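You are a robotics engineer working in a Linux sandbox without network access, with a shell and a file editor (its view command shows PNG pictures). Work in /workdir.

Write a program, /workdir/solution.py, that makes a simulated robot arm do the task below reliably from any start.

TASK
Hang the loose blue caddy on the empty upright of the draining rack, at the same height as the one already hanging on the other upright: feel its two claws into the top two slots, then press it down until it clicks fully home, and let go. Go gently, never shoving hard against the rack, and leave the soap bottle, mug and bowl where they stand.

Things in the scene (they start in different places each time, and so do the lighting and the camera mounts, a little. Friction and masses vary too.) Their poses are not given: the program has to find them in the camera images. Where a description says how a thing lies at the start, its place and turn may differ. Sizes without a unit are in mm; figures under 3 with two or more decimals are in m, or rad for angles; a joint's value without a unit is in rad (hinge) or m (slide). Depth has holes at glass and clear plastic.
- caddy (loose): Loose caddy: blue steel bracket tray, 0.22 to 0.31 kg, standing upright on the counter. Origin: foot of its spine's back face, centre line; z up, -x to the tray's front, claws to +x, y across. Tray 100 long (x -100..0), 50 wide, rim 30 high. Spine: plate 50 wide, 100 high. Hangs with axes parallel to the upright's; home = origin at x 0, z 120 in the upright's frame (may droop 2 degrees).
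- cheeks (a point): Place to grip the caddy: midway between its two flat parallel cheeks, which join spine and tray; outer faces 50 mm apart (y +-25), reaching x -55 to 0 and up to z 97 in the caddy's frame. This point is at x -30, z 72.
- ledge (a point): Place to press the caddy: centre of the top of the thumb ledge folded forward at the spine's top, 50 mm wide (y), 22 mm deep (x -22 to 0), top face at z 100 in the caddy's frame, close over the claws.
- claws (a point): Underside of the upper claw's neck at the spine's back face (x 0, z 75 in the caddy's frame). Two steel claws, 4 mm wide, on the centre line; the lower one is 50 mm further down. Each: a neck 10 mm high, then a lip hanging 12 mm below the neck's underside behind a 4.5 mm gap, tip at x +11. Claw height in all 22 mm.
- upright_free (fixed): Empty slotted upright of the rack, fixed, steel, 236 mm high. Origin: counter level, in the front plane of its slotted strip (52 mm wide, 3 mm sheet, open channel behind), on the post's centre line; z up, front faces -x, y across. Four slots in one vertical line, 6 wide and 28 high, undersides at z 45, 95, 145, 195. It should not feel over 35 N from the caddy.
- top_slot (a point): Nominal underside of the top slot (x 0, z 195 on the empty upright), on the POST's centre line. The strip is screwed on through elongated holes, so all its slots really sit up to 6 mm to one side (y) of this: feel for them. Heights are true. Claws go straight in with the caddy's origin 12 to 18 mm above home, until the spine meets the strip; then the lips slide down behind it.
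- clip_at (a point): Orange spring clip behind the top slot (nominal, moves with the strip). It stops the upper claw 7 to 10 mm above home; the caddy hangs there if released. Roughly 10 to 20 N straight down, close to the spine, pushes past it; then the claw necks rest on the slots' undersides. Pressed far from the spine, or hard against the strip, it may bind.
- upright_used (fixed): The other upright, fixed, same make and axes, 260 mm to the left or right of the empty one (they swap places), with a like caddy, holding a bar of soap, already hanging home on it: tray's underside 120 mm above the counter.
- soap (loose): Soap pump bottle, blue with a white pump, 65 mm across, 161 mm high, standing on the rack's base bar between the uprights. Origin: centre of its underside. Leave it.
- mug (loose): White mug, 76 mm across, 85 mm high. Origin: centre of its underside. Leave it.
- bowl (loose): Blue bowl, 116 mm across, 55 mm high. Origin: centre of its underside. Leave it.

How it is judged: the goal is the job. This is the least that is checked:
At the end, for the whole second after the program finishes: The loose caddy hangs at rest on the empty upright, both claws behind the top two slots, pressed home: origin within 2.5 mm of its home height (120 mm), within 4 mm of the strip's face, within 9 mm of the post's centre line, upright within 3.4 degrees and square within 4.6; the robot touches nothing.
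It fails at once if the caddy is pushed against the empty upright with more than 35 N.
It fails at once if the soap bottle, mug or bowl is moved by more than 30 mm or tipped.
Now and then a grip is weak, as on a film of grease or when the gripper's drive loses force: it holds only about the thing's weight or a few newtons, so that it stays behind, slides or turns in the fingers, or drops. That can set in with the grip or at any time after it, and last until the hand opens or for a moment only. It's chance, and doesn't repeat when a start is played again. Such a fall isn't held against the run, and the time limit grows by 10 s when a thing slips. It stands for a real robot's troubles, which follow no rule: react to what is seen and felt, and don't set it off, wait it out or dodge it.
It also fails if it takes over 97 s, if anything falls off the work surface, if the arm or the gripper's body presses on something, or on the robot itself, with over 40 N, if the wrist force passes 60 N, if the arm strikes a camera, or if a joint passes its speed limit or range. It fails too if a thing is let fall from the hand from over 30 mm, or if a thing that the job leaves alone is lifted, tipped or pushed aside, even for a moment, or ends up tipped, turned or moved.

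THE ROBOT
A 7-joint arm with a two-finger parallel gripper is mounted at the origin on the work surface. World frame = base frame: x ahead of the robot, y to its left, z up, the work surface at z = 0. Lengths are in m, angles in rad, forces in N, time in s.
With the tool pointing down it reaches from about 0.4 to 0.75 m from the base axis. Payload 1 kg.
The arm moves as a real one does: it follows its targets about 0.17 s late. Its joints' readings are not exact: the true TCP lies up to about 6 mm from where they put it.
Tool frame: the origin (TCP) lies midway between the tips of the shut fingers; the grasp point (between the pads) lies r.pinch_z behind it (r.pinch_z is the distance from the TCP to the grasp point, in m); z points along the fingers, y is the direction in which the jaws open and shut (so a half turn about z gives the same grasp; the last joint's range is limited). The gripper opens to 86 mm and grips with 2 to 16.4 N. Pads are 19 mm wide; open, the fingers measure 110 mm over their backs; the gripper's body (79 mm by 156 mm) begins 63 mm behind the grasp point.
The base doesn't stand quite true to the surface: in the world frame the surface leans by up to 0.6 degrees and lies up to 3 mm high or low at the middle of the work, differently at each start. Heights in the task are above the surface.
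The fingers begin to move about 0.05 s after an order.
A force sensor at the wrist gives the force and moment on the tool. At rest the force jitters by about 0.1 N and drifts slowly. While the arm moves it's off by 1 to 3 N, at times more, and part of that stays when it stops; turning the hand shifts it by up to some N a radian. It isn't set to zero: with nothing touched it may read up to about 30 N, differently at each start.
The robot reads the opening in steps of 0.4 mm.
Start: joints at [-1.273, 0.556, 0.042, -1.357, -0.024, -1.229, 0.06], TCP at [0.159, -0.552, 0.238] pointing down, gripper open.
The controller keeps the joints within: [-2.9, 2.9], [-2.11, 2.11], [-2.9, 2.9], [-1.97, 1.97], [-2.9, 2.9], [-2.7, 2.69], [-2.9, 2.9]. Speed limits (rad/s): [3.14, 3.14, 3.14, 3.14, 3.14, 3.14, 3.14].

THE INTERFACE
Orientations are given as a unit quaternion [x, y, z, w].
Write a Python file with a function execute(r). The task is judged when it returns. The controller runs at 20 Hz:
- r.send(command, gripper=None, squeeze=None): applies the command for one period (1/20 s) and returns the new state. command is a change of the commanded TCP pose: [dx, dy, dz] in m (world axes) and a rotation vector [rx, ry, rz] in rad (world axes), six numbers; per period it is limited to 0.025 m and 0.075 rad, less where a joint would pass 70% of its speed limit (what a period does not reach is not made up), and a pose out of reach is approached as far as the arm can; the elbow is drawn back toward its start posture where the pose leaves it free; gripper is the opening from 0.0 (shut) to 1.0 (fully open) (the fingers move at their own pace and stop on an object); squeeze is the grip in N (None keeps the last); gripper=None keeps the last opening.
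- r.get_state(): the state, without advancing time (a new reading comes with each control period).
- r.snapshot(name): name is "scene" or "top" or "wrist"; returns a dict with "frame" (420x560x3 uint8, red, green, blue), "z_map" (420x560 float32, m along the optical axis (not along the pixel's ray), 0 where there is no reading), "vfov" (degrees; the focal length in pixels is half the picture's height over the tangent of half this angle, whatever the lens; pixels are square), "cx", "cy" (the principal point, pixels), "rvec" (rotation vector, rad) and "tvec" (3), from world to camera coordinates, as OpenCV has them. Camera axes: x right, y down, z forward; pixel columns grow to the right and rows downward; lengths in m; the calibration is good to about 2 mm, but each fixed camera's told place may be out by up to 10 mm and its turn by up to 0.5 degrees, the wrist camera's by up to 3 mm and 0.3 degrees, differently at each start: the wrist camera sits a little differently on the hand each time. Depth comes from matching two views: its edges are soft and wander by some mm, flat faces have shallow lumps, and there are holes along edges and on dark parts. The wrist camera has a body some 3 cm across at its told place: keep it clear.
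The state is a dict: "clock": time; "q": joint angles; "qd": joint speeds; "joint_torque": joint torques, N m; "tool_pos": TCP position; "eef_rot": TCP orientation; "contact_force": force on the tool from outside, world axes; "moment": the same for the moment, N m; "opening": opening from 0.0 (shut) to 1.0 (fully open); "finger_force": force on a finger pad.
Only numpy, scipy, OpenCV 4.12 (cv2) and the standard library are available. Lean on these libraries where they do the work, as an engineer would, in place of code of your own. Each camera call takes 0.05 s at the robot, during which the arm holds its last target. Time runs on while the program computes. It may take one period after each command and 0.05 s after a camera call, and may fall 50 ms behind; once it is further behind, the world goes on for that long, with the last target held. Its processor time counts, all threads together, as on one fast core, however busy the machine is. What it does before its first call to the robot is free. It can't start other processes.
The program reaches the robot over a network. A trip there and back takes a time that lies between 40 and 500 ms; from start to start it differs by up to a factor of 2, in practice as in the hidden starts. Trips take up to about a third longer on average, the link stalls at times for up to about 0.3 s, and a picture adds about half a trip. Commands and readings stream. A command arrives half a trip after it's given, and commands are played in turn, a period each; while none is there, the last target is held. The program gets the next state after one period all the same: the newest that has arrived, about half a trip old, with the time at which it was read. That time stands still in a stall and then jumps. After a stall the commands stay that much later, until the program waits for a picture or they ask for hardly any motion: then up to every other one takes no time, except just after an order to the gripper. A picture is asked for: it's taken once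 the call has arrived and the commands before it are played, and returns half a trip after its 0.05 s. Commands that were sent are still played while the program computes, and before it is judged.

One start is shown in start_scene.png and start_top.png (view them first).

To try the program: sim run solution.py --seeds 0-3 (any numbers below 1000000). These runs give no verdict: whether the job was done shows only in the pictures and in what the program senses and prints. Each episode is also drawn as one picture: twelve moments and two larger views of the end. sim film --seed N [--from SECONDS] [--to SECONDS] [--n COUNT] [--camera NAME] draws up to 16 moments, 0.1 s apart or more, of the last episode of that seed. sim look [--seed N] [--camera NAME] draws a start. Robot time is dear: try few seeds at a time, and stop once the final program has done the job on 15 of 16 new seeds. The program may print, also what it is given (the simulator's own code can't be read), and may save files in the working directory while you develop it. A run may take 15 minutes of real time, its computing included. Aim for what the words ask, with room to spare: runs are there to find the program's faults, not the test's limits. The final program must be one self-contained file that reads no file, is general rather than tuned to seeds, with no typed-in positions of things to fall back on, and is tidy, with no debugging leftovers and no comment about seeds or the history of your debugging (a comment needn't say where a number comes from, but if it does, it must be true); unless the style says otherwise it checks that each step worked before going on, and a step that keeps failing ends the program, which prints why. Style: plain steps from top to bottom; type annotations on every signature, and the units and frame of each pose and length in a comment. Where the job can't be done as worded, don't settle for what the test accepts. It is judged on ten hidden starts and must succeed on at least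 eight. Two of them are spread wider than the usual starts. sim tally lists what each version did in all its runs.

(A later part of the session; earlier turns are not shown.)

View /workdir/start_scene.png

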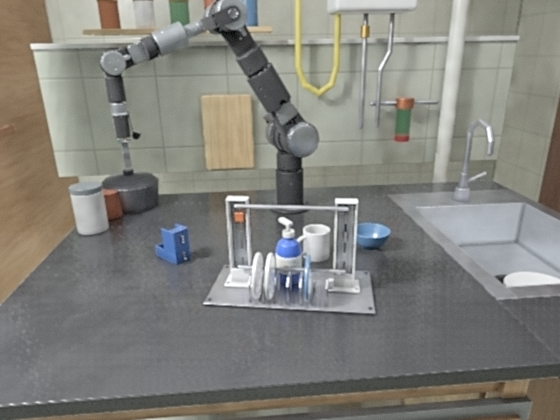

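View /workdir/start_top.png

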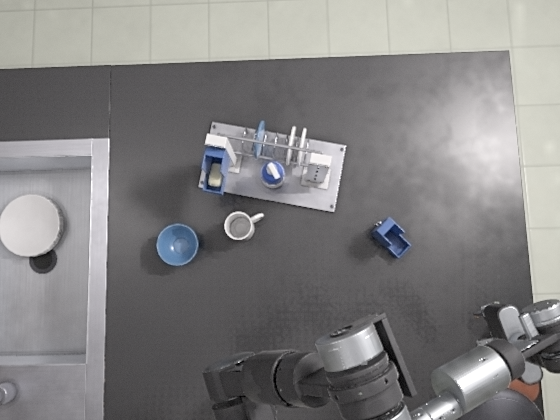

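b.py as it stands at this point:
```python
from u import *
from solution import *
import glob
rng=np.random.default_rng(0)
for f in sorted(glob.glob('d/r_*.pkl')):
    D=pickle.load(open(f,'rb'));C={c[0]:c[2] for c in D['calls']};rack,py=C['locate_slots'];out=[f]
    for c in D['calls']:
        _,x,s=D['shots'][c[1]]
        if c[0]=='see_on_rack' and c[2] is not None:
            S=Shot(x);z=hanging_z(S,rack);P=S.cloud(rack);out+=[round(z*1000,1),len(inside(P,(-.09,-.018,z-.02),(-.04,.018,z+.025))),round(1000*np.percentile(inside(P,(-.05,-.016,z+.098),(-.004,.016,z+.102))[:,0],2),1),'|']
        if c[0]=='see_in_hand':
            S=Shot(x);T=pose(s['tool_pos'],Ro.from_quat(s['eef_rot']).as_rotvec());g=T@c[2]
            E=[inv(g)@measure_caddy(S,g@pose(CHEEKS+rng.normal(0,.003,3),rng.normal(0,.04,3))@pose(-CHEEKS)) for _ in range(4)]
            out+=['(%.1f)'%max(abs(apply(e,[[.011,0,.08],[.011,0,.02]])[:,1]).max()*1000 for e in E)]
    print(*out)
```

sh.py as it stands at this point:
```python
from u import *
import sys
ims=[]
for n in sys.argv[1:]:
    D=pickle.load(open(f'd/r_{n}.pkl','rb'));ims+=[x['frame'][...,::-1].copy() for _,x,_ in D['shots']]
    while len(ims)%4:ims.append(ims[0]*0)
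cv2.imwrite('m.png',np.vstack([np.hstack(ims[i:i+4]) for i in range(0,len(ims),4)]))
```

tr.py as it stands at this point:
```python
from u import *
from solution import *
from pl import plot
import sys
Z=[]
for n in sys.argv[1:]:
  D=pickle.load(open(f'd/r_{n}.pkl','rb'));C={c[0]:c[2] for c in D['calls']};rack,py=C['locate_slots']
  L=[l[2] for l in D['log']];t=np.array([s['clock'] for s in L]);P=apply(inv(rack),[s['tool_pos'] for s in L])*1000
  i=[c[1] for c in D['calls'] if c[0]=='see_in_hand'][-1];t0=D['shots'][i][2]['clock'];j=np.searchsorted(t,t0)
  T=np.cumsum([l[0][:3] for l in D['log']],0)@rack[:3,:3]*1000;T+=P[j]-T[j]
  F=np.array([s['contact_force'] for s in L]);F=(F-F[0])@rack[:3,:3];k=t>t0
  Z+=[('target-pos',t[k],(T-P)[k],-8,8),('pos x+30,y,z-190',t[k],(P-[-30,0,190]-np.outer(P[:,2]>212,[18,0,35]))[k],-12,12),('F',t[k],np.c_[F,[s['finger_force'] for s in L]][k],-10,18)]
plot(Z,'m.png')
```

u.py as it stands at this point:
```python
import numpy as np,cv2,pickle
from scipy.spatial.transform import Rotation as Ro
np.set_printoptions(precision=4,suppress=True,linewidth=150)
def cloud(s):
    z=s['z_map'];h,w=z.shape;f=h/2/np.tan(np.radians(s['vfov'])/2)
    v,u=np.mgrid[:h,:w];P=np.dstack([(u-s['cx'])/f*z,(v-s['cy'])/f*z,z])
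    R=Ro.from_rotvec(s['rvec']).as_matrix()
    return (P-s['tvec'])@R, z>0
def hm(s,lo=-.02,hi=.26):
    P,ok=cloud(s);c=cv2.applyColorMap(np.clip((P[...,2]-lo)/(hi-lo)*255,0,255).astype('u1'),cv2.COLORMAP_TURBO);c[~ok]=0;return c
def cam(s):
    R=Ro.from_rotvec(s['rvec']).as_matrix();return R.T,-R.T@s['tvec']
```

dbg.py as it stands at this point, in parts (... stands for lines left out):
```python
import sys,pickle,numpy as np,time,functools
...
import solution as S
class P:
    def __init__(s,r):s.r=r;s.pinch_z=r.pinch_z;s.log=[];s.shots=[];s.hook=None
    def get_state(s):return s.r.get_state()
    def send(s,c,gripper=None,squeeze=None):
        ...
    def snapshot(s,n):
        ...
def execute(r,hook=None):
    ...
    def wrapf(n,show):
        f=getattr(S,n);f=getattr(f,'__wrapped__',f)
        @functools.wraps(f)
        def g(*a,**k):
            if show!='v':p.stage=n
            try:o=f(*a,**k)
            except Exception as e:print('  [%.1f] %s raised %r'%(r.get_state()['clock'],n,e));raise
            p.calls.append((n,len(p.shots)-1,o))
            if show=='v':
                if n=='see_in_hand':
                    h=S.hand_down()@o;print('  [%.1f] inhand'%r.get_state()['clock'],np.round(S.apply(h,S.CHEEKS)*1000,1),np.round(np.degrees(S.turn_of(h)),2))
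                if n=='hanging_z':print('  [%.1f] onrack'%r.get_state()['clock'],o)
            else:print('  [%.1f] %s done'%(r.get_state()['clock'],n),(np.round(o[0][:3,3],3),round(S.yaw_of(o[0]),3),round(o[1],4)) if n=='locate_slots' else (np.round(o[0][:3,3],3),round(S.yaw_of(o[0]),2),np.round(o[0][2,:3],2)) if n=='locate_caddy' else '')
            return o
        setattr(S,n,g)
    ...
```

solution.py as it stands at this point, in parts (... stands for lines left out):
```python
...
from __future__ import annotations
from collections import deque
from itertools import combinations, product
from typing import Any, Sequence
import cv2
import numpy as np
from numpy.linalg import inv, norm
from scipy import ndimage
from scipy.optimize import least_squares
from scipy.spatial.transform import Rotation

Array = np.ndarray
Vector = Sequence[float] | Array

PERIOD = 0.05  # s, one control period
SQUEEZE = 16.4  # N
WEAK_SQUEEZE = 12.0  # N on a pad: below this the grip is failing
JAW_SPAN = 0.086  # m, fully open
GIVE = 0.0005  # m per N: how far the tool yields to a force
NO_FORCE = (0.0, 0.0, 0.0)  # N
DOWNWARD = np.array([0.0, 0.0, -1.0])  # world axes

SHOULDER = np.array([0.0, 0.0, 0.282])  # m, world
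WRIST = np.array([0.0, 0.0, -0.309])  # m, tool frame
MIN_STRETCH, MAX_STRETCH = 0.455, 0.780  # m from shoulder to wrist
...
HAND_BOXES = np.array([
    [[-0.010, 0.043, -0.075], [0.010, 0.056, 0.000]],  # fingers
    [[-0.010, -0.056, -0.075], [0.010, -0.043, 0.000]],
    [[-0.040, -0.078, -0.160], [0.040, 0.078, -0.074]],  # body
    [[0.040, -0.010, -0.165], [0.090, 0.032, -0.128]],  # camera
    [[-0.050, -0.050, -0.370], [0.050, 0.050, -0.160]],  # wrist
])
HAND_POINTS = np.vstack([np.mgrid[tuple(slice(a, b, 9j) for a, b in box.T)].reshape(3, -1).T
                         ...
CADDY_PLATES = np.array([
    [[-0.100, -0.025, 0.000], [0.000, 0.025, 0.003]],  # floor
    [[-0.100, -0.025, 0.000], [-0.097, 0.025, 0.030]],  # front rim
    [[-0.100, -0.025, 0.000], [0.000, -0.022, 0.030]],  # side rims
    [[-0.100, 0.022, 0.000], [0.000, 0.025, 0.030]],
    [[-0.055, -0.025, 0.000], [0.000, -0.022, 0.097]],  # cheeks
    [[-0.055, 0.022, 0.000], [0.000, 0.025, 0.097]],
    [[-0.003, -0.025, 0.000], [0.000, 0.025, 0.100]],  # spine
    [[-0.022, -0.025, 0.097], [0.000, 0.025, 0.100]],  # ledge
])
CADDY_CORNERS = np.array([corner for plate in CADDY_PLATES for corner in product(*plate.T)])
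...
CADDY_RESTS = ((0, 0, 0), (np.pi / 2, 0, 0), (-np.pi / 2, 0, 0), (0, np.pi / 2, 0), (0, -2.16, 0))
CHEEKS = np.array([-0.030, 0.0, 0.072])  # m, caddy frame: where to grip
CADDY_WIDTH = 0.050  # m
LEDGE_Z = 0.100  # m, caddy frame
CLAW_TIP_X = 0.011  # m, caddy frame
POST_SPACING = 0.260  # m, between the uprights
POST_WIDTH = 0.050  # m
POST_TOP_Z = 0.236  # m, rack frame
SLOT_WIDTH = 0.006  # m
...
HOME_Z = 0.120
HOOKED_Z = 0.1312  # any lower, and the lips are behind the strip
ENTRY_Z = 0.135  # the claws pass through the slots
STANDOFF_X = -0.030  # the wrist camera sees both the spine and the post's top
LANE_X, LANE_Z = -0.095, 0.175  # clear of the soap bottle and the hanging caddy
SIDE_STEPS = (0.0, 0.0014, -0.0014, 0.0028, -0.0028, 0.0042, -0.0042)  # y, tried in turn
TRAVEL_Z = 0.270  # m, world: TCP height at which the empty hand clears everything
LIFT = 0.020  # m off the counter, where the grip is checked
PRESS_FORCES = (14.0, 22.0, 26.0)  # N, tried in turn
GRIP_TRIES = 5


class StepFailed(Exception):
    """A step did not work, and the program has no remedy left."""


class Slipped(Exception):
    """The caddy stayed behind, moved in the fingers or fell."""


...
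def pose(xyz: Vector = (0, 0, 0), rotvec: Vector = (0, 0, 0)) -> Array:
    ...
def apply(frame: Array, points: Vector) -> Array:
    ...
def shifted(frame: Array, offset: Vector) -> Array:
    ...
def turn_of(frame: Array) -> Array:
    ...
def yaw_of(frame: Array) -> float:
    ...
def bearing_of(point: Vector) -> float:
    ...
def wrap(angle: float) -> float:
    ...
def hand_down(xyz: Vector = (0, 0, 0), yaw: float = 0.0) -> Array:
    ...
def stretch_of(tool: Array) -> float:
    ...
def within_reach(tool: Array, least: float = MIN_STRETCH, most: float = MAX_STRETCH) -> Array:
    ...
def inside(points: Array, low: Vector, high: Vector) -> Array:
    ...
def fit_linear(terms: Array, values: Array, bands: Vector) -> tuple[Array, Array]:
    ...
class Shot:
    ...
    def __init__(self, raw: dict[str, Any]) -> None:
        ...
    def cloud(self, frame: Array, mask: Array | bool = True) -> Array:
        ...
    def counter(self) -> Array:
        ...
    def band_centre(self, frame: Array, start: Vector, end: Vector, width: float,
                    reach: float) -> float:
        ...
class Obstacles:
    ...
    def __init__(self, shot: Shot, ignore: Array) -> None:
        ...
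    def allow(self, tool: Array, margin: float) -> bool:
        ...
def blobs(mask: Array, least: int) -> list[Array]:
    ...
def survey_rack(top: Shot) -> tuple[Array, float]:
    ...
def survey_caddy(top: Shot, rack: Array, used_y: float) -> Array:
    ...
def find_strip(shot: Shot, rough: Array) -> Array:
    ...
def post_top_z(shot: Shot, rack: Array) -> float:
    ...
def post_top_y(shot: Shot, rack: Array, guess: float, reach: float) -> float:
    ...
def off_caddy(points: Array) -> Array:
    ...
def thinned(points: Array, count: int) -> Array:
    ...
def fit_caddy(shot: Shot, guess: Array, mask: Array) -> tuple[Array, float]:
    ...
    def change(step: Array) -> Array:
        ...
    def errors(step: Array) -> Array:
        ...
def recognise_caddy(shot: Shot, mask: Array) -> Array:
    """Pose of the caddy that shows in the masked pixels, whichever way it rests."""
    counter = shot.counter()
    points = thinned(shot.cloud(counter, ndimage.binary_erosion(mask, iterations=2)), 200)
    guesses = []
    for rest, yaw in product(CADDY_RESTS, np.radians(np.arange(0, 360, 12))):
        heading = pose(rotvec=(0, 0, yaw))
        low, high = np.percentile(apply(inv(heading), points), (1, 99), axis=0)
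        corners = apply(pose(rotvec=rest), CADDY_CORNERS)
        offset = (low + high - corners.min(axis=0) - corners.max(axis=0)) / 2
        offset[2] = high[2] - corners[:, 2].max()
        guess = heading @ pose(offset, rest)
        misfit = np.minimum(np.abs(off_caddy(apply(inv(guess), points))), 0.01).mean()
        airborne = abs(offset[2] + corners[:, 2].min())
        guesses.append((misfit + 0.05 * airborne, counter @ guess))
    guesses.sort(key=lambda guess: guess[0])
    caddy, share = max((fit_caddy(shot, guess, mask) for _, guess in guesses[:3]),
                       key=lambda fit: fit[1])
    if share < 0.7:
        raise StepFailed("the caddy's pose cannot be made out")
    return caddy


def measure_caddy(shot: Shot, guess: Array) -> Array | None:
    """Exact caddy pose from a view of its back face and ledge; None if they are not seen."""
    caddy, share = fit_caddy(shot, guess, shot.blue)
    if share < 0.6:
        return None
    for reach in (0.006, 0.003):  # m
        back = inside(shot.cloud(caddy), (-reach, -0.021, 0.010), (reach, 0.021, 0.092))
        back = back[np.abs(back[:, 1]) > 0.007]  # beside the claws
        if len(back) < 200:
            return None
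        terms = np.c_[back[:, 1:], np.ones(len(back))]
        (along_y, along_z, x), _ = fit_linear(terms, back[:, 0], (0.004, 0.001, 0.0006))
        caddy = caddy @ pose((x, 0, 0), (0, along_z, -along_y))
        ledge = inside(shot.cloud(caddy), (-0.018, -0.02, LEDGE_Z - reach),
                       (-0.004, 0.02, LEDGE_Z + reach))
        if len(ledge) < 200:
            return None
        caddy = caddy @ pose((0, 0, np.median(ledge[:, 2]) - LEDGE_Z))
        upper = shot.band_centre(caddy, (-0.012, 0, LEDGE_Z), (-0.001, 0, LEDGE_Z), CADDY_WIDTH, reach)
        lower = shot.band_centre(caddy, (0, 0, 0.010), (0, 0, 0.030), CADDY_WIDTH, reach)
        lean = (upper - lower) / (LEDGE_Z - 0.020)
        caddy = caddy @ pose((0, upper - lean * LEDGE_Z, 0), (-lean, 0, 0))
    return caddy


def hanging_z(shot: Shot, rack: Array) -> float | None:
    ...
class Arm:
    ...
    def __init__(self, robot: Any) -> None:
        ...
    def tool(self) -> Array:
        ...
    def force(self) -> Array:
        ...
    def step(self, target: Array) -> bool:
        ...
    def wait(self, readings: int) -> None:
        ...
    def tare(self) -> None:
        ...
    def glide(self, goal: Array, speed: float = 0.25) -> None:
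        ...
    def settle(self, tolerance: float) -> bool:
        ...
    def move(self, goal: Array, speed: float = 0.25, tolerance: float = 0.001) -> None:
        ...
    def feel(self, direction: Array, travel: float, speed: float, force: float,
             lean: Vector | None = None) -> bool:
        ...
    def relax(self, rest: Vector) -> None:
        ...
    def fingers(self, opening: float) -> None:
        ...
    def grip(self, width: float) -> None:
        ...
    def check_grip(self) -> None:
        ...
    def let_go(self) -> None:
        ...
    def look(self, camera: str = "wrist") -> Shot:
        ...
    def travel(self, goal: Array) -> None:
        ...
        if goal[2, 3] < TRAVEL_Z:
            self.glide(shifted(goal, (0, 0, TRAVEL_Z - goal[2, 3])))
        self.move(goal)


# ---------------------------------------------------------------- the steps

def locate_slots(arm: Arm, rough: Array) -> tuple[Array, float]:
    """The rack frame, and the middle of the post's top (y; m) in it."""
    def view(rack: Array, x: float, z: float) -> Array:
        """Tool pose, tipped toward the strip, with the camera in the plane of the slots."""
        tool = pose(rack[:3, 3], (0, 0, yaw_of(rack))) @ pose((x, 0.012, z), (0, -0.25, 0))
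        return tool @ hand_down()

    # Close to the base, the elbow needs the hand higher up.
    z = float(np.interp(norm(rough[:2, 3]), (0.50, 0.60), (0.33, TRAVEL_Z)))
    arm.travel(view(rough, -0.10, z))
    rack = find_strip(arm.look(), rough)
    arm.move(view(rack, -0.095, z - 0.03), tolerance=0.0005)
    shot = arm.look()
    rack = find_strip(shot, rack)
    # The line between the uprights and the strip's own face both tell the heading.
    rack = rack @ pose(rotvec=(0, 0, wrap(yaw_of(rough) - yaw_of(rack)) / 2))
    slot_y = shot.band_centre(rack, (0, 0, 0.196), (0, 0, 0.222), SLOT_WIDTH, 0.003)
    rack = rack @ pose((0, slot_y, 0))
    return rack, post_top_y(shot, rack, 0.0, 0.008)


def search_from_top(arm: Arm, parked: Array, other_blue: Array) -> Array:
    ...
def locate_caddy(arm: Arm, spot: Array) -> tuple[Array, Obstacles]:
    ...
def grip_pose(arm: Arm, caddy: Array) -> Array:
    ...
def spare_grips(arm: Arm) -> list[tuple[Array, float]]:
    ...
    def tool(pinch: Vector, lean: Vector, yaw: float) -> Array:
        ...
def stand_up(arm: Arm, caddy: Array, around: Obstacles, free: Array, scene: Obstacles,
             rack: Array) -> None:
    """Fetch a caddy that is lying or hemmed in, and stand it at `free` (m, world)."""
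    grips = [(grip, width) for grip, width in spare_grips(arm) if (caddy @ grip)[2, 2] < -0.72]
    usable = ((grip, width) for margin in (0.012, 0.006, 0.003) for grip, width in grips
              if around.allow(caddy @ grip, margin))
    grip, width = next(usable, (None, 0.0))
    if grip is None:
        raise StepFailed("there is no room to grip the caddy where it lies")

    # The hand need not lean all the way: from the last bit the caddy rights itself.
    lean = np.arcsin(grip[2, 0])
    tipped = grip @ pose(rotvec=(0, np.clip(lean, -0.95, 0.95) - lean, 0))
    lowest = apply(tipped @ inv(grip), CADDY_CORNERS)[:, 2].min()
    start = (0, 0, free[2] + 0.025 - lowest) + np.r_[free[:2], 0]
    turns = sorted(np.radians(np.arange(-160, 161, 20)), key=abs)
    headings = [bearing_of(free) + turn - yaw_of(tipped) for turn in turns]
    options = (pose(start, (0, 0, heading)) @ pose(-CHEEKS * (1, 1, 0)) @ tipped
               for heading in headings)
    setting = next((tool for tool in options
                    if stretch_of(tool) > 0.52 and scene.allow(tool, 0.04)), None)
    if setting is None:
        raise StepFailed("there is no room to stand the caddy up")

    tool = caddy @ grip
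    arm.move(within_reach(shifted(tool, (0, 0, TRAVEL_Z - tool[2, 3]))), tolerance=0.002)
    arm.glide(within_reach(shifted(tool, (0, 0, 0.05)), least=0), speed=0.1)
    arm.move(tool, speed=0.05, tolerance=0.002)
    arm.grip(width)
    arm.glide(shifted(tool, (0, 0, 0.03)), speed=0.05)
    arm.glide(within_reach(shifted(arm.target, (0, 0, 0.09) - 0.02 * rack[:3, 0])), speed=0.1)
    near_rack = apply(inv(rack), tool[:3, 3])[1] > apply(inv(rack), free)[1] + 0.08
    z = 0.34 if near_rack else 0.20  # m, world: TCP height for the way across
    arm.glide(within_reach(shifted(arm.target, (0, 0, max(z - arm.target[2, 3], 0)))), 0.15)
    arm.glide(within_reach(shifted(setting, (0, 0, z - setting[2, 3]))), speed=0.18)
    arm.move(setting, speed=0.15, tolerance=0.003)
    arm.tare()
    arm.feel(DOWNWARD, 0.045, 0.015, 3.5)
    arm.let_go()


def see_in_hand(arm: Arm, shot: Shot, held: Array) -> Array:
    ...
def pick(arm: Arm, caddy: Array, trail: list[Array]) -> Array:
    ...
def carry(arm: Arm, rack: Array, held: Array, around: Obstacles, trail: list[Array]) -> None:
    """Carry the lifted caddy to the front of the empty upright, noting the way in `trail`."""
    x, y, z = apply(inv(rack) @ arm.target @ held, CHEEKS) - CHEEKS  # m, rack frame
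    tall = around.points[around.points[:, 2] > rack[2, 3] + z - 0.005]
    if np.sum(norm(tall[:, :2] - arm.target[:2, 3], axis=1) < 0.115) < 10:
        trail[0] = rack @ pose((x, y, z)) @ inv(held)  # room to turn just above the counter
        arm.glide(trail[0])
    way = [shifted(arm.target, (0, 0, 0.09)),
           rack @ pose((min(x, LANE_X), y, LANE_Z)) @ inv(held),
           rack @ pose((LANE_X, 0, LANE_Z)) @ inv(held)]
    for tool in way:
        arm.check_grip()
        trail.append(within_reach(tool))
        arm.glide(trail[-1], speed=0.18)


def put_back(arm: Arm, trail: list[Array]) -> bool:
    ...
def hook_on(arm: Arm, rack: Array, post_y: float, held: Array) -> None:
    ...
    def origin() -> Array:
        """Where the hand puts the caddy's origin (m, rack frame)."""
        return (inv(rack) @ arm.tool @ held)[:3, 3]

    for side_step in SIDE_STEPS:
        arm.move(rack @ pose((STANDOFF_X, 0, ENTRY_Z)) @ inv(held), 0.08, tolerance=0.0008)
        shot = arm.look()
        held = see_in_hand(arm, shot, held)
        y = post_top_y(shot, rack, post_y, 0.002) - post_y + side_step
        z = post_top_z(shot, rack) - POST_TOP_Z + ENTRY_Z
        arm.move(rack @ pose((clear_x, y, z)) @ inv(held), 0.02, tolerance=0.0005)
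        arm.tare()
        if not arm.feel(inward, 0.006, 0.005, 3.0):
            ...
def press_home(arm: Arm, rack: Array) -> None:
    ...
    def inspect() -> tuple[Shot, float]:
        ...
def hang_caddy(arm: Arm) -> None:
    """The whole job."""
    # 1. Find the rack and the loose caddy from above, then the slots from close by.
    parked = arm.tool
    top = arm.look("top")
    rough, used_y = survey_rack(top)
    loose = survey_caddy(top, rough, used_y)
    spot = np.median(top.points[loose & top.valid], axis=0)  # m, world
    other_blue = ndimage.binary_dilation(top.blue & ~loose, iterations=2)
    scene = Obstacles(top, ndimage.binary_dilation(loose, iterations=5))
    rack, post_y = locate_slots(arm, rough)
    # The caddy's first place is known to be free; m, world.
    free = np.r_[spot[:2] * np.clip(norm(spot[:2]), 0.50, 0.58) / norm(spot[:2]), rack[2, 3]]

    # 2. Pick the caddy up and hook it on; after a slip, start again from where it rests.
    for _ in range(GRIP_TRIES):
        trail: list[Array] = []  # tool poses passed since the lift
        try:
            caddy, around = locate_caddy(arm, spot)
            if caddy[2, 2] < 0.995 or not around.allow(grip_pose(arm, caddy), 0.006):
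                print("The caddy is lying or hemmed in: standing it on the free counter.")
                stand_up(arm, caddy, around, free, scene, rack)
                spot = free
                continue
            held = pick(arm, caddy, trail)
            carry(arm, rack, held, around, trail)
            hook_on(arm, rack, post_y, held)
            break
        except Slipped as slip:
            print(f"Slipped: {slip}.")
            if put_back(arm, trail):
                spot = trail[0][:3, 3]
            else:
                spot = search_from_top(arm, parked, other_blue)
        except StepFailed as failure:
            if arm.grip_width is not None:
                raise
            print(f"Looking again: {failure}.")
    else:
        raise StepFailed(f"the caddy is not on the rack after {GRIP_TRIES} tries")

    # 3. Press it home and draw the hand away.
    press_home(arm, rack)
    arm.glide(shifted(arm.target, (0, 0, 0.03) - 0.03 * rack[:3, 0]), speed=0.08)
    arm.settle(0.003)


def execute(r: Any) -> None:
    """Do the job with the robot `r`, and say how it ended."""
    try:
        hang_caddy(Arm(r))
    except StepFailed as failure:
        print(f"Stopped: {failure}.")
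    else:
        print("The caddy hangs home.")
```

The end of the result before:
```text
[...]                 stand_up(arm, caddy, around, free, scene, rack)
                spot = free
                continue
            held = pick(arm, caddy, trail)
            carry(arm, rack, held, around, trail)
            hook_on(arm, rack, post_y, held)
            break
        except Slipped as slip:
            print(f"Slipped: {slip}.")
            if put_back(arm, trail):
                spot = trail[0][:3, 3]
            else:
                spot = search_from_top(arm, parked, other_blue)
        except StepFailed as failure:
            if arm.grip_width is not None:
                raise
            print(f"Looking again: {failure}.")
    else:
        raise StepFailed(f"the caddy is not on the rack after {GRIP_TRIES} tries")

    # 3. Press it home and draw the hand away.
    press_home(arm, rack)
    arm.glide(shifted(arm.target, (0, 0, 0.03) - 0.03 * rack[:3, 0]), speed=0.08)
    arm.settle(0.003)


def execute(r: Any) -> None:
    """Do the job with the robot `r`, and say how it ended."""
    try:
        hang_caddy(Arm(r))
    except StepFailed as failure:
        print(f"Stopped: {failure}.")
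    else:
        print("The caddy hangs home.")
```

```bash
cd /workdir; python3 - <<'E'
s=open('solution.py').read()
def rep(a,b,new):
    global s
    i=s.index(a);j=s.index(b,i) if b else len(s);s=s[:i]+new+s[j:]
def sub(a,b):
    global s
    assert a in s,a
    s=s.replace(a,b)
rep("        upper = shot.band_centre","    return caddy\n",'''        y = shot.band_centre(caddy, (-0.012, 0, LEDGE_Z), (-0.001, 0, LEDGE_Z), CADDY_WIDTH, reach)
        foot_y = shot.band_centre(caddy, (0, y, 0.010), (0, y, 0.030), CADDY_WIDTH, 0.003)
        lean = (y - foot_y) / (LEDGE_Z - 0.020)
        caddy = caddy @ pose((0, y - lean * LEDGE_Z, 0), (-lean, 0, 0))
''')
sub("WEAK_SQUEEZE = 12.0","WEAK_SQUEEZE = 13.0")
sub("around.points[:, 2] > rack[2, 3] + z - 0.005]","around.points[:, 2] > (arm.target @ held)[2, 3] - 0.006]")
sub('"""A step did not work, and the program has no remedy left."""','"""A step did not work."""')
sub('''    start = (0, 0, free[2] + 0.025 - lowest) + np.r_[free[:2], 0]
''','''    start = free + (0, 0, 0.025 - lowest)  # m, world: the caddy 25 mm above the counter
''')
sub('''    tool = caddy @ grip
    arm.move(within''','''    # Grip it, lift it clear, take it across and set it down by feel.
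    tool = caddy @ grip
    arm.move(within''')
sub('''    grips = [(grip, width) for grip''','''    # Choose a grip from above that has room, with as wide a margin (m) as can be had.
    grips = [(grip, width) for grip''')
sub("    # The hand need not lean all the way: from the last bit the caddy rights itself.\n","    # Choose how to set it down. The hand leans 0.95 rad at most; the caddy rights itself.\n")
sub('''        y = post_top_y(shot, rack, post_y, 0.002) - post_y''','''        # Entry y and z (m, rack frame), corrected by where this picture shows the post.
        y = post_top_y(shot, rack, post_y, 0.002) - post_y''')
sub('''        if not arm.feel(inward, 0.006,''','''        # The tips either meet the strip's face, or pass in until the spine meets it.
        if not arm.feel(inward, 0.006,''')
sub("    # Close to the base, the elbow needs the hand higher up.","    # TCP height (m, rack frame): close to the base, the elbow needs the hand higher up.")
sub("    # The caddy's first place is known to be free; m, world.","    # Where to stand a fallen caddy (m, world): its first place, moved into easy reach.")
sub('''        """Tool pose, tipped toward the strip, with the camera in the plane of the slots."""''','''        """Tool pose at x, z (m, rack frame), tipped to the strip, the camera facing the slots."""''')
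open('solution.py','w').write(s)
E
python3 b.py | grep -o '([0-9.]*)' | sort | uniq -c
cat > inj.py <<'E'
import sys,numpy as np
sys.path.insert(0,'/workdir')
import dbg,solution as S
IDS={6386:'slot',38477:'weakcarry',10495:'weakinsert',59884:'slide'}
def execute(r):
    st={'n':0,'on':False,'done':False,'m':None}
    f=getattr(S.locate_slots,'__wrapped__',S.locate_slots);f=getattr(f,'orig',f)
    def ls(arm,rough):
        rack,py=f(arm,rough)
        return (rack@S.pose((0,.0022,0)),py+0.0) if 0 else (rack,py+(.0018 if st['m']=='slot' else 0))
    ls.orig=f;S.locate_slots=ls
    def hook(p,g,q):
        s=r.get_state()
        if st['m'] is None:st['m']=IDS.get(int(p.shots[0][1]['frame'].sum()%100000),['slot','weakcarry','weakinsert','slide'][0]);print('MODE',st['m'])
        m=st['m']
        if not st['on'] and p.stage in('carry','hook_on'):
            rack=[c[2] for c in p.calls if c[0]=='locate_slots'][0][0];x=S.apply(np.linalg.inv(rack),s['tool_pos'])
            if (m in('weakcarry','slide') and x[2]>.21 and abs(x[1])<.2) or (m=='weakinsert' and x[0]>-.048 and abs(x[1])<.02):st['on']=True;print('ON',s['clock'])
        if st['on'] and not st['done']:
            st['n']+=1
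            if g>.9:st['done']=True;return g,q
            if m=='slide':return (.6 if st['n']<2 else g),q
            return g,2.0
        return g,q
    dbg.execute(r,hook)
E
cat > key.py <<'E'
import re
s=open('inj.py').read()
s=s.replace("IDS.get(int(p.shots[0][1]['frame'].sum()%100000),['slot','weakcarry','weakinsert','slide'][0])","MODE")
for m in ('slot','weakcarry','weakinsert','slide'):open(f'inj_{m}.py','w').write(s.replace("def execute",f"MODE='{m}'\ndef execute"))
E
python3 key.py; sim run inj_slot.py --seeds 20; sim run inj_weakcarry.py --seeds 21; sim run inj_weakinsert.py --seeds 22;  sim run inj_slide.py --seeds 23
```

```text
      6 (0.0)
     19 (0.1)
      4 (0.2)
      1 (3.5)
seed 20: ran (56.42 s, 0.95 s of it while the program computed)
  peaks (forces smoothed over 0.04 s; joint_speed as a share of its limit): {'wrist_N': 16.4, 'joint_speed': 0.36}
  printed:
    MODE slot
      [7.2] locate_slots done (array([ 0.568, -0.085,  0.004]), 0.01, 0.0066)
      [9.9] locate_caddy done (array([ 0.46 , -0.289,  0.004]), 1.47, array([-0.01, -0.02,  1.  ]))
      [16.4] see_in_hand raised Slipped('the grip has gone weak')
      [16.4] pick raised Slipped('the grip has gone weak')
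    Slipped: the grip has gone weak.
      [18.9] put_back done 
      [21.1] locate_caddy done (array([ 0.456, -0.289,  0.004]), 1.57, array([-0.02, -0.01,  1.  ]))
      [25.8] inhand [ 0.6  0.2 11. ] [-0.5   0.53  0.41]
      [25.8] pick done 
      [29.8] carry done 
      [31.9] inhand [ 0.1  0.2 11.5] [0.05 0.64 0.27]
    The claws did not hook in +0.0 mm from where the slots show.
      [37.3] inhand [ 0.5 -0.4 11.3] [-0.68  0.57  0.36]
      [45.0] onrack 0.12421519400045875
      [45.0] hook_on done 
      [47.8] onrack 0.12420951101912925
      [54.1] onrack 0.11964112384036271
    Pressed with 14 N: -0.4 mm from home.
      [54.1] press_home done 
    The caddy hangs home.
    id 39785
seed 20 drawn, picture: /workdir/pics/film_30_20.png
1 run
seed 21: ran (74.73 s, 2.02 s of it while the program computed)
  peaks (forces smoothed over 0.04 s; joint_speed as a share of its limit): {'wrist_N': 16.04, 'joint_speed': 0.68}
  printed:
    MODE weakcarry
      [8.0] locate_slots done (array([ 0.564, -0.153,  0.004]), -0.179, 0.0033)
      [10.9] locate_caddy done (array([ 0.529, -0.368,  0.004]), -0.56, array([-0.  , -0.01,  1.  ]))
      [15.3] inhand [-0.5 -0.  11.1] [-0.53 -0.01 -0.05]
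      [15.3] pick done 
    ON 17.375
      [18.1] carry done 
      [20.2] see_in_hand raised Slipped('the grip has gone weak')
      [20.2] hook_on raised Slipped('the grip has gone weak')
    Slipped: the grip has gone weak.
      [22.6] put_back done 
      [26.4] search_from_top done 
      [29.5] locate_caddy done (array([ 0.525, -0.346,  0.032]), -2.43, array([ 0.01, -1.  ,  0.01]))
    The caddy is lying or hemmed in: standing it on the free counter.
      [42.0] stand_up done 
      [45.6] locate_caddy done (array([ 0.506, -0.341,  0.004]), -0.64, array([-0.  ,  0.01,  1.  ]))
      [50.9] inhand [-0.2 -0.  13. ] [-0.43 -0.32  0.03]
      [50.9] pick done 
      [53.6] carry done 
      [55.7] inhand [ 0.3  0.2 13.4] [-0.6  -0.37 -0.12]
      [63.2] onrack 0.12646573463691121
      [63.2] hook_on done 
      [66.0] onrack 0.12639708769585037
      [72.4] onrack 0.11951385517548971
    Pressed with 14 N: -0.5 mm from home.
      [72.4] press_home done 
    The caddy hangs home.
    id 27927
seed 21 drawn, picture: /workdir/pics/film_31_21.png
1 run
seed 22: stopped at 97.01 s: out of time (97.01 s, 2.28 s of it while the program computed)
  peaks (forces smoothed over 0.04 s; joint_speed as a share of its limit): {'wrist_N': 4.57, 'joint_speed': 0.51}
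  printed:
    MODE weakinsert
      [7.8] locate_slots done (array([ 0.655, -0.085, -0.004]), 0.066, 0.002)
      [9.9] locate_caddy done (array([ 0.494, -0.137, -0.004]), 1.29, array([-0.02, -0.01,  1.  ]))
      [15.6] inhand [-0.3 -0.  11.8] [-0.23  0.15  0.06]
      [15.6] pick done 
      [18.6] carry done 
      [20.6] inhand [-0.7 -0.  12.4] [-0.17  0.11 -0.05]
    ON 21.5667
      [28.0] onrack None
    The claws did not hook in +0.0 mm from where the slots show.
      [32.6] see_in_hand raised Slipped('the grip has gone weak')
      [32.6] hook_on raised Slipped('the grip has gone weak')
    Slipped: the grip has gone weak.
      [33.0] put_back done 
      [37.6] search_from_top done 
      [41.7] locate_caddy done (array([ 0.577, -0.066,  0.128]), -2.5, array([ 1.  , -0.01, -0.01]))
    The caddy is lying or hemmed in: standing it on the free counter.
      [48.6] stand_up raised Slipped('the caddy left the fingers')
    Slipped: the caddy left the fingers.
      [48.6] put_back done 
      [55.6] search_from_top done 
      [59.3] locate_caddy done (array([ 0.578, -0.067,  0.127]), -0.1, array([ 1.  ,  0.08, -0.02]))
    The caddy is lying or hemmed in: standing it on the free counter.
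      [65.7] stand_up raised Slipped('the caddy left the fingers')
    Slipped: the caddy left the fingers.
      [65.7] put_back done 
      [72.3] search_from_top done 
      [76.1] locate_caddy done (array([ 0.576, -0.067,  0.129]), -1.29, array([ 1.  ,  0.  , -0.04]))
    The caddy is lying or hemmed in: standing it on the free counter.
      [82.6] stand_up raised Slipped('the caddy left the fingers')
    Slipped: the caddy left the fingers.
      [82.6] put_back done 
      [89.3] search_from_top done 
      [93.0] locate_caddy done (array([ 0.578, -0.067,  0.127]), -0.16, array([ 1.  ,  0.07, -0.02]))
    The caddy is lying or hemmed in: standing it on the free counter.
    id 41187
seed 22 drawn, picture: /workdir/pics/film_32_22.png
1 run
seed 23: ran (67.54 s, 1.18 s of it while the program computed)
  peaks (forces smoothed over 0.04 s; joint_speed as a share of its limit): {'wrist_N': 17.37, 'joint_speed': 0.41}
  printed:
    MODE slide
      [7.9] locate_slots done (array([0.663, 0.235, 0.005]), -0.173, 0.0005)
      [11.2] locate_caddy done (array([ 0.548, -0.357,  0.008]), -1.46, array([0.01, 0.01, 1.  ]))
      [16.5] inhand [ 0.1 -0.6 13.2] [ 0.58 -0.43 -0.23]
      [16.5] pick done 
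    ON 21.625
      [22.5] carry done 
      [24.9] see_in_hand raised Slipped('the caddy has moved in the fingers')
      [24.9] hook_on raised Slipped('the caddy has moved in the fingers')
    Slipped: the caddy has moved in the fingers.
      [34.4] put_back done 
      [36.7] locate_caddy done (array([ 0.573, -0.333,  0.008]), -0.18, array([ 0.01, -0.01,  1.  ]))
      [41.5] inhand [-0.4 -0.5 11.2] [-0.29 -0.42 -0.22]
      [41.5] pick done 
      [46.6] carry done 
      [48.4] inhand [-0.4 -0.  11.5] [-0.21 -0.42 -0.32]
      [56.3] onrack 0.12171341293917659
      [56.3] hook_on done 
      [59.0] onrack 0.11952034176342133
      [65.2] onrack 0.1195263038453889
    Pressed with 14 N: -0.5 mm from home.
      [65.2] press_home done 
    The caddy hangs home.
    id 50082
seed 23 drawn, picture: /workdir/pics/film_33_23.png
1 run
```

```bash
cd /workdir; python3 sh.py 41187; cp m.png m2.png;  python3 tr.py 39785; sim film --seed 22 --from 20 --to 34 --n 16 --camera wrist;  sim film --seed 22 --from 41 --to 50 --n 12 --camera scene
```

View /workdir/m2.png

View /workdir/pics/part_2_22.png

```text
picture: /workdir/pics/part_2_22.png
picture: /workdir/pics/part_3_22.png
```

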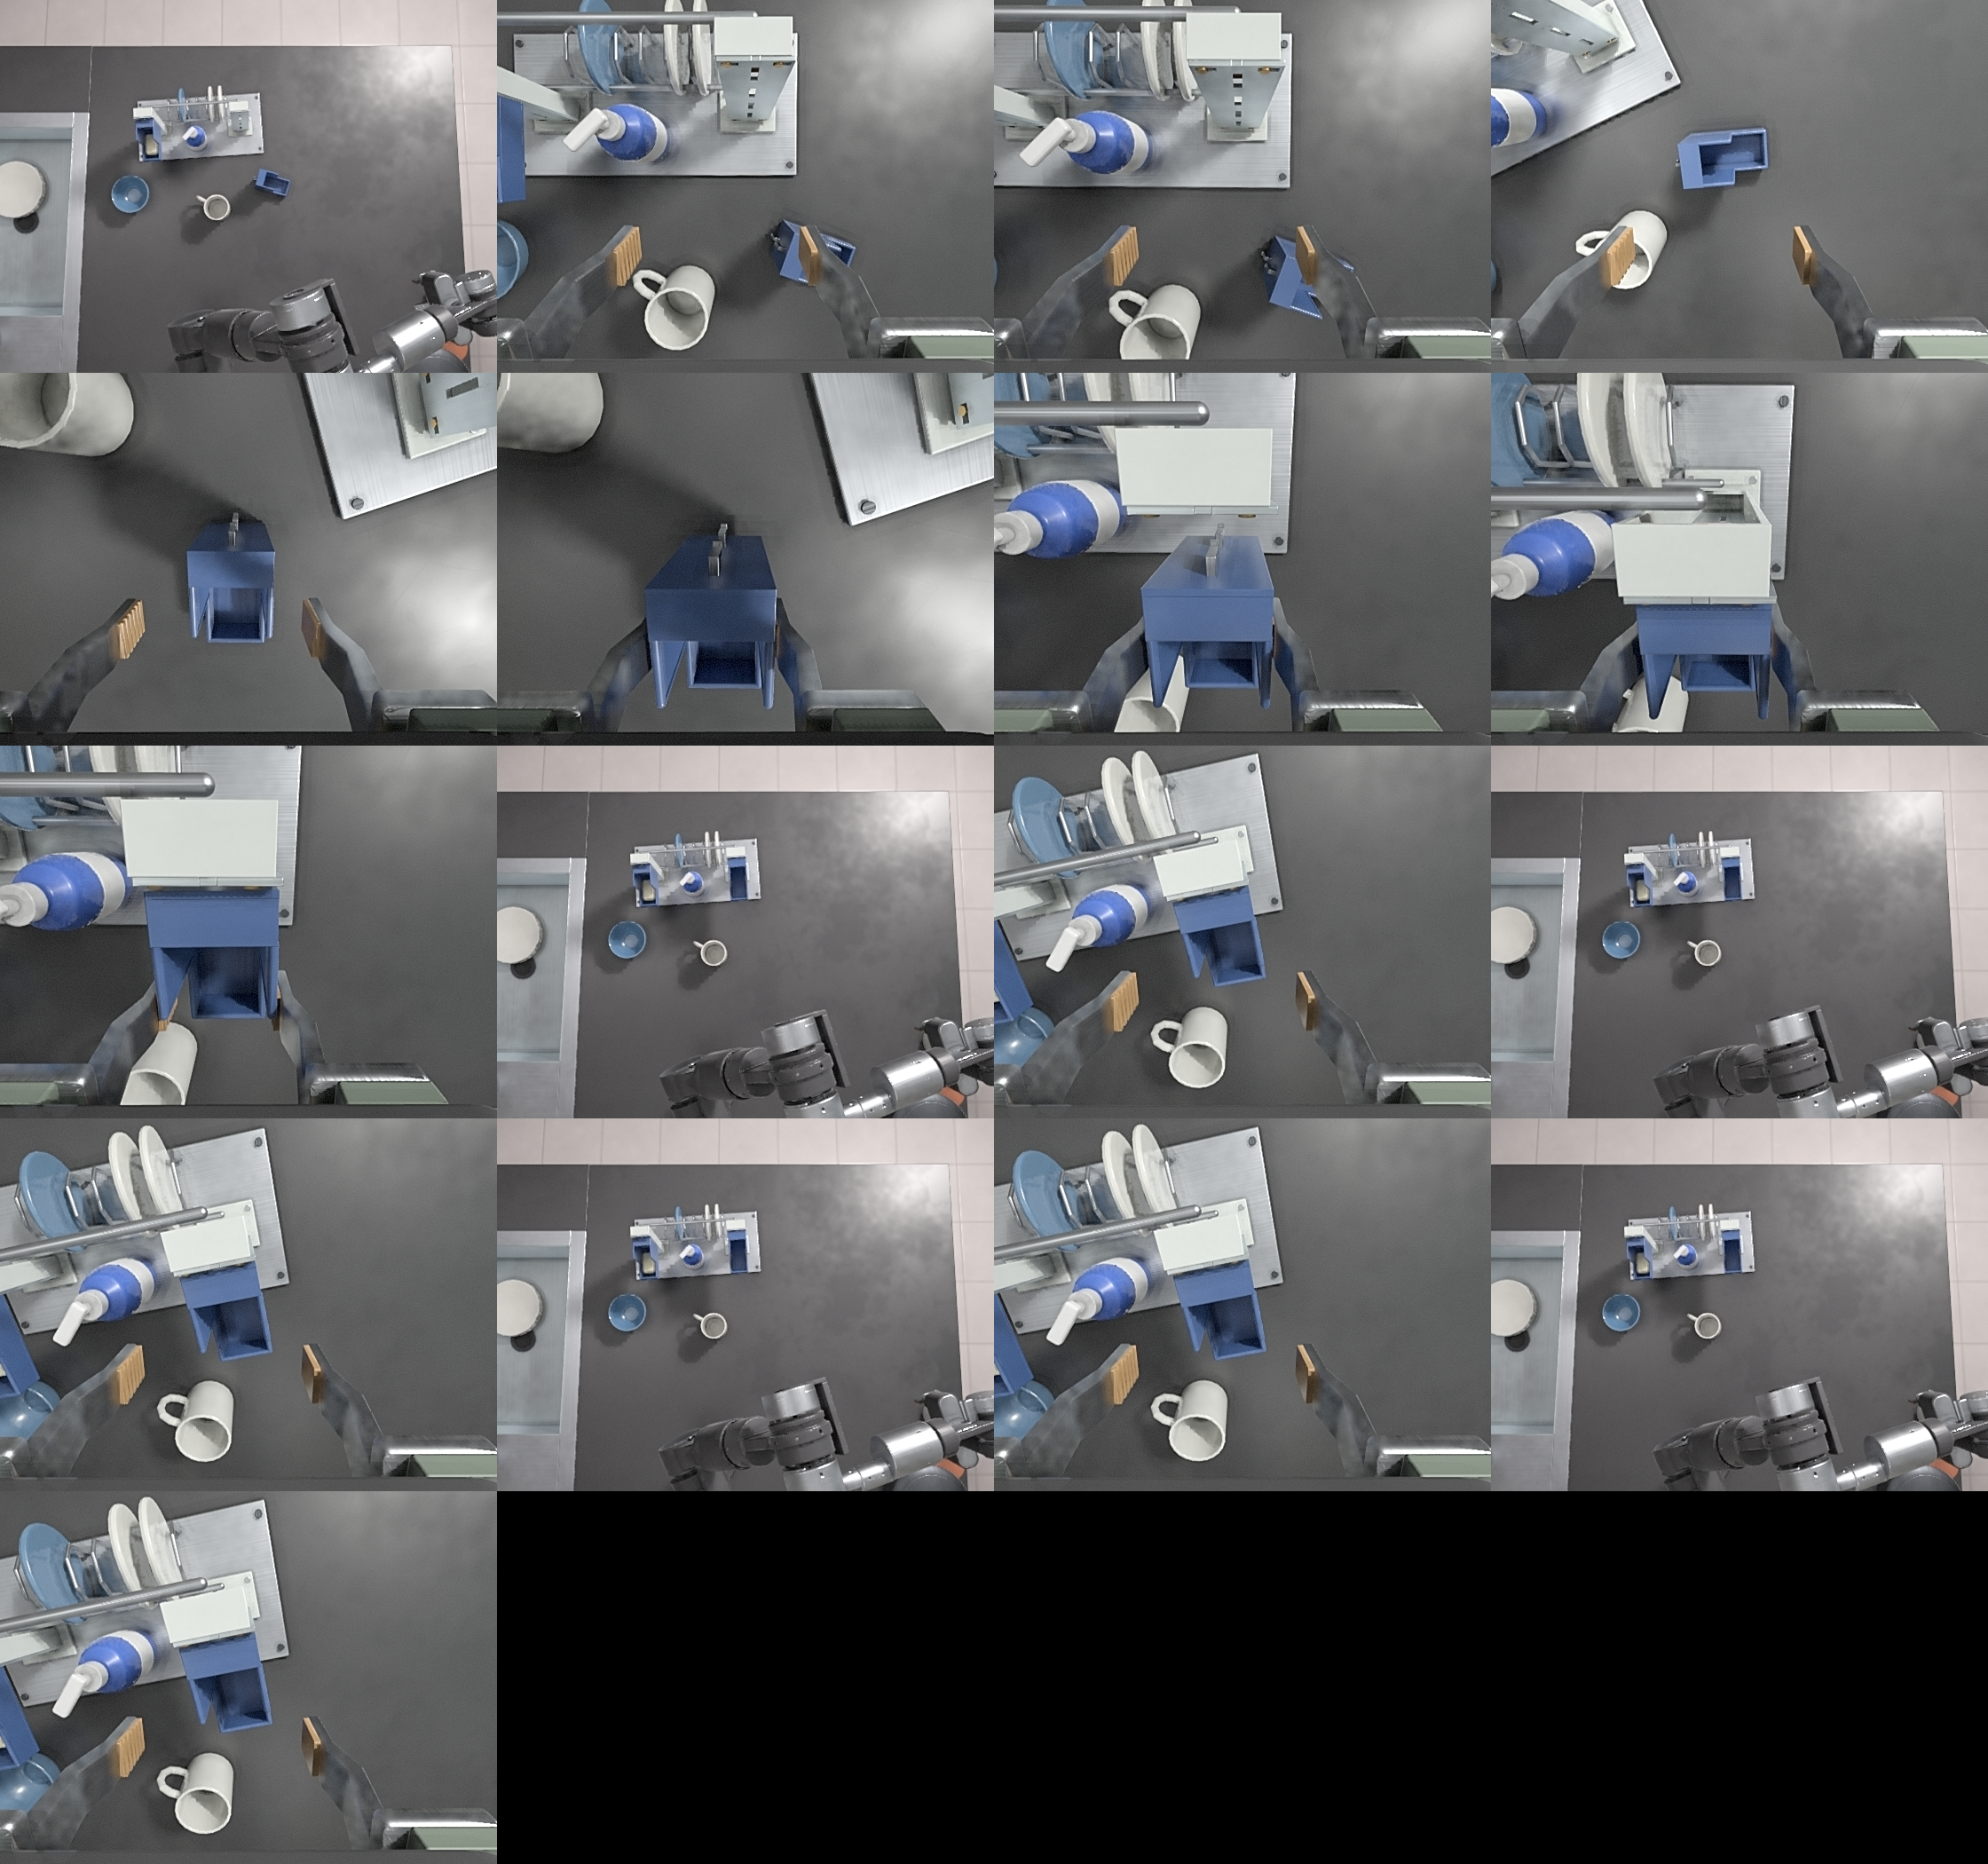

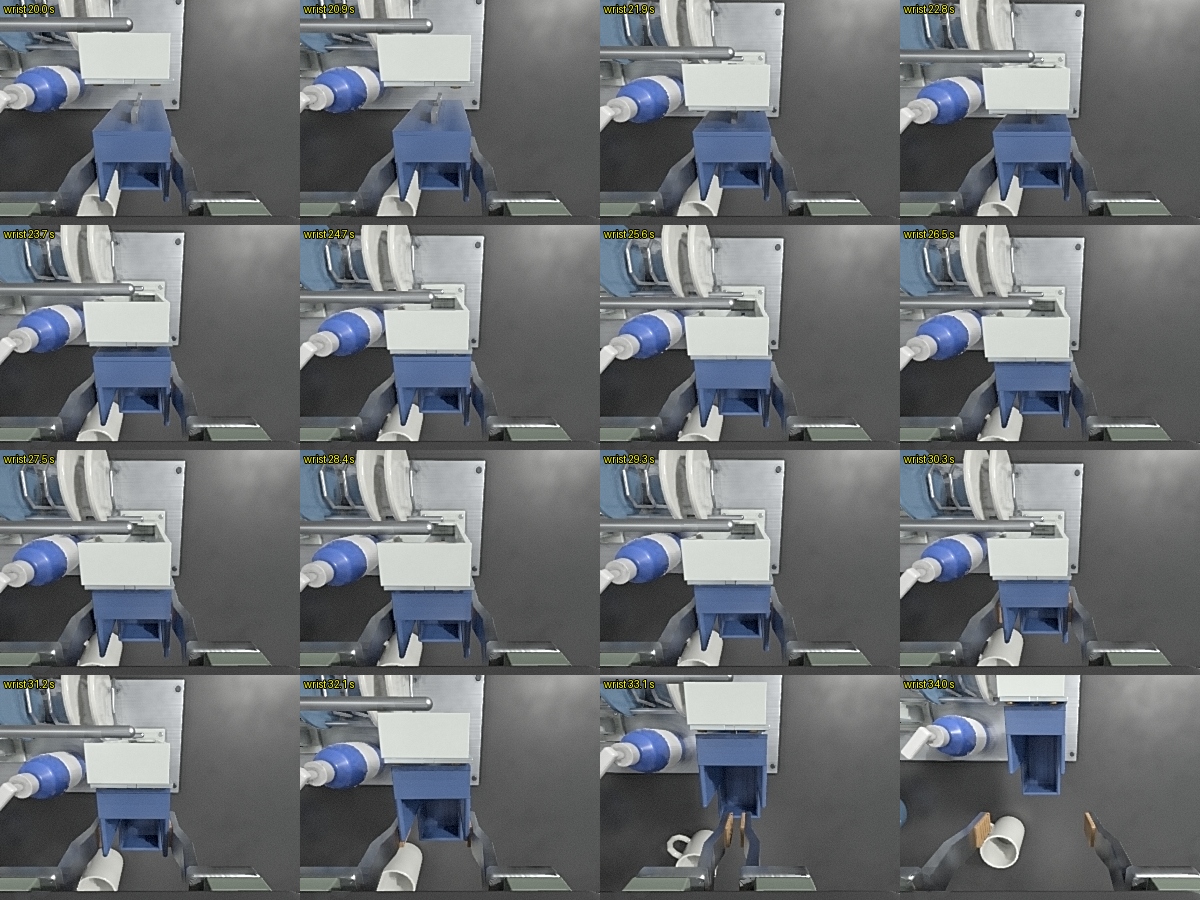

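```bash
cd /workdir; cat > c.py <<'E'
from u import *
from solution import *
D=pickle.load(open('d/r_41187.pkl','rb'));C={c[0]:c[2] for c in D['calls']};rack,py=C['locate_slots']
for i in(7,8,10,12,16):
    S=Shot(D['shots'][i][1]);P=S.cloud(rack)+(0,0,.236-post_top_z(S,rack));led=inside(P,(-.018,-.02,.21),(-.006,.02,.245));z=np.median(led[:,2])-.1
    lid=inside(P,(-.05,-.016,z+.098),(-.004,.016,z+.102));fl=inside(P,(-.09,-.018,z-.02),(-.04,.018,z+.025))
    c,sh=fit_caddy(S,rack@pose((0,0,z)),S.blue);c=inv(rack)@c
    print(i,z,np.percentile(lid[:,0],2),len(fl),np.median(fl[:,2])-z,c[:3,3],np.degrees(turn_of(c)),hanging_z(S,rack))
L=[l[2] for l in D['log']];F0=[s for s in L if s['clock']>21][0]['contact_force']
for s in [s for s in L if 21<s['clock']<31][::5]:print(round(s['clock'],1),apply(inv(rack),s['tool_pos'])*1000,np.round((s['contact_force']-F0)@rack[:3,:3],1),round(s['finger_force'],1))
E
python3 c.py
```

View /workdir/m.png

```text
7 0.12784903016164262 -0.02514828224227945 13 0.013649702194354602 [0.0011 0.     0.1329] [-0.002  -2.1171 -0.2732] None
8 0.12795288631069818 -0.02472517503775633 2092 0.0007936617921427414 [0.0017 0.0008 0.1335] [ 0.2693 -3.8021  0.843 ] 0.12795288631069818
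10 0.12795280107795068 -0.023489122987924216 1558 0.0008598345002860663 [-0.0017  0.0019  0.1291] [0.2656 0.3139 0.8948] 0.12795280107795068
12 0.12795700690455433 -0.02358630028988001 1508 0.000831937612277206 [-0.0011  0.0006  0.1292] [-0.0323 -0.9233 -0.3195] 0.12795700690455433
16 0.12793126750405534 -0.023509791702904733 1513 0.0008194668845338815 [-0.0007  0.0016  0.1294] [ 0.0551 -1.8315  0.5887] 0.12793126750405534
21.1 [-59.1593   0.0164 194.6962] [0. 0. 0.] 16.4
21.3 [-54.8      0.1911 198.3693] [-0.   0.4  0.2] 16.4
21.6 [-47.7625   0.4129 196.8121] [-0.1  0.3  0. ] 16.4
21.8 [-44.7296   0.1874 196.3827] [0.1 0.3 0.3] 2.0
22.1 [-44.1532   0.1776 196.1483] [0.1 0.4 0.1] 2.0
22.3 [-43.6343   0.126  195.8916] [-0.2  0.3  0.4] 2.0
22.6 [-43.4824   0.2987 195.6179] [-0.2  0.6  0.4] 2.0
22.8 [-42.3148   0.3106 196.243 ] [-0.1  0.2  0.5] 2.0
23.1 [-40.6615   0.2184 197.3892] [0.1 0.  0.2] 2.0
23.3 [-39.5211   0.307  196.6915] [-0.2  0.4  0.2] 2.0
23.6 [-38.2155   0.2281 196.394 ] [-0.4  0.4  0.3] 2.0
23.8 [-36.9076   0.258  196.3367] [-0.2  0.4  0.3] 2.0
24.1 [-35.6346   0.2148 196.424 ] [-0.4  0.4  0.6] 2.0
24.3 [-34.4831   0.182  196.4434] [-0.1  0.5  0.2] 2.0
24.6 [-33.1549   0.1936 196.4503] [-0.2  0.5  0.4] 2.0
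24.8 [-32.0342   0.2191 196.4543] [-0.2  0.5  0.3] 2.0
25.1 [-30.8601   0.0999 196.4676] [-0.8  0.6  0.8] 2.0
25.3 [-30.5803   0.2157 196.4124] [-2.7  0.5  1.6] 2.0
25.6 [-28.8213   0.125  196.4428] [-2.8  0.9  1.9] 2.0
25.8 [-28.3683   0.0981 196.4471] [-3.1  0.9  1.9] 2.0
26.1 [-27.9615  -0.244  194.0194] [-0.8  0.2  0.6] 2.0
26.3 [-29.0217   0.2286 192.0136] [1.  0.5 2. ] 2.0
26.6 [-29.1165   0.2234 191.4588] [1.2 0.4 4.1] 2.0
26.8 [-29.1755   0.2662 191.0813] [1.  0.7 5.9] 2.0
27.1 [-29.3752   0.3411 190.3621] [0.5 0.9 5.9] 2.0
27.3 [-29.7815   0.2968 187.3575] [0.6 0.9 5.8] 2.0
27.6 [-29.9123   0.3246 185.6536] [0.  0.9 6.1] 2.0
28.0 [-29.9551   0.3023 185.0156] [0.2 0.9 5.7] 2.0
28.3 [-29.9535   0.327  184.983 ] [0.1 1.  5.8] 2.0
28.5 [-29.9867   0.3056 184.9965] [1.  0.7 5.5] 2.0
28.8 [-31.0437   0.4438 184.8021] [ 2.6 -0.3  3.3] 2.0
29.0 [-33.0688   0.2829 186.8078] [ 0.3 -0.1  0.1] 2.0
29.3 [-31.281    0.2101 190.8447] [-1.2 -0.1  0.1] 2.0
29.5 [-29.8104   0.2251 193.936 ] [-0.5 -0.4 -0.2] 2.0
29.7 [-29.6993   0.2823 195.332 ] [ 0.2 -0.2 -0.2] 2.0
30.0 [-29.8881   0.2592 197.7671] [ 0.  -0.4  0.1] 2.0
30.3 [-29.8259   0.1644 200.4655] [ 0.1 -0.  -0.3] 2.0
30.5 [-30.8794   0.526  200.9168] [ 3.1 -0.5  2.1] 2.0
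30.8 [-36.1935   0.5354 200.0205] [ 2.5 -0.9  4.3] 2.0
```

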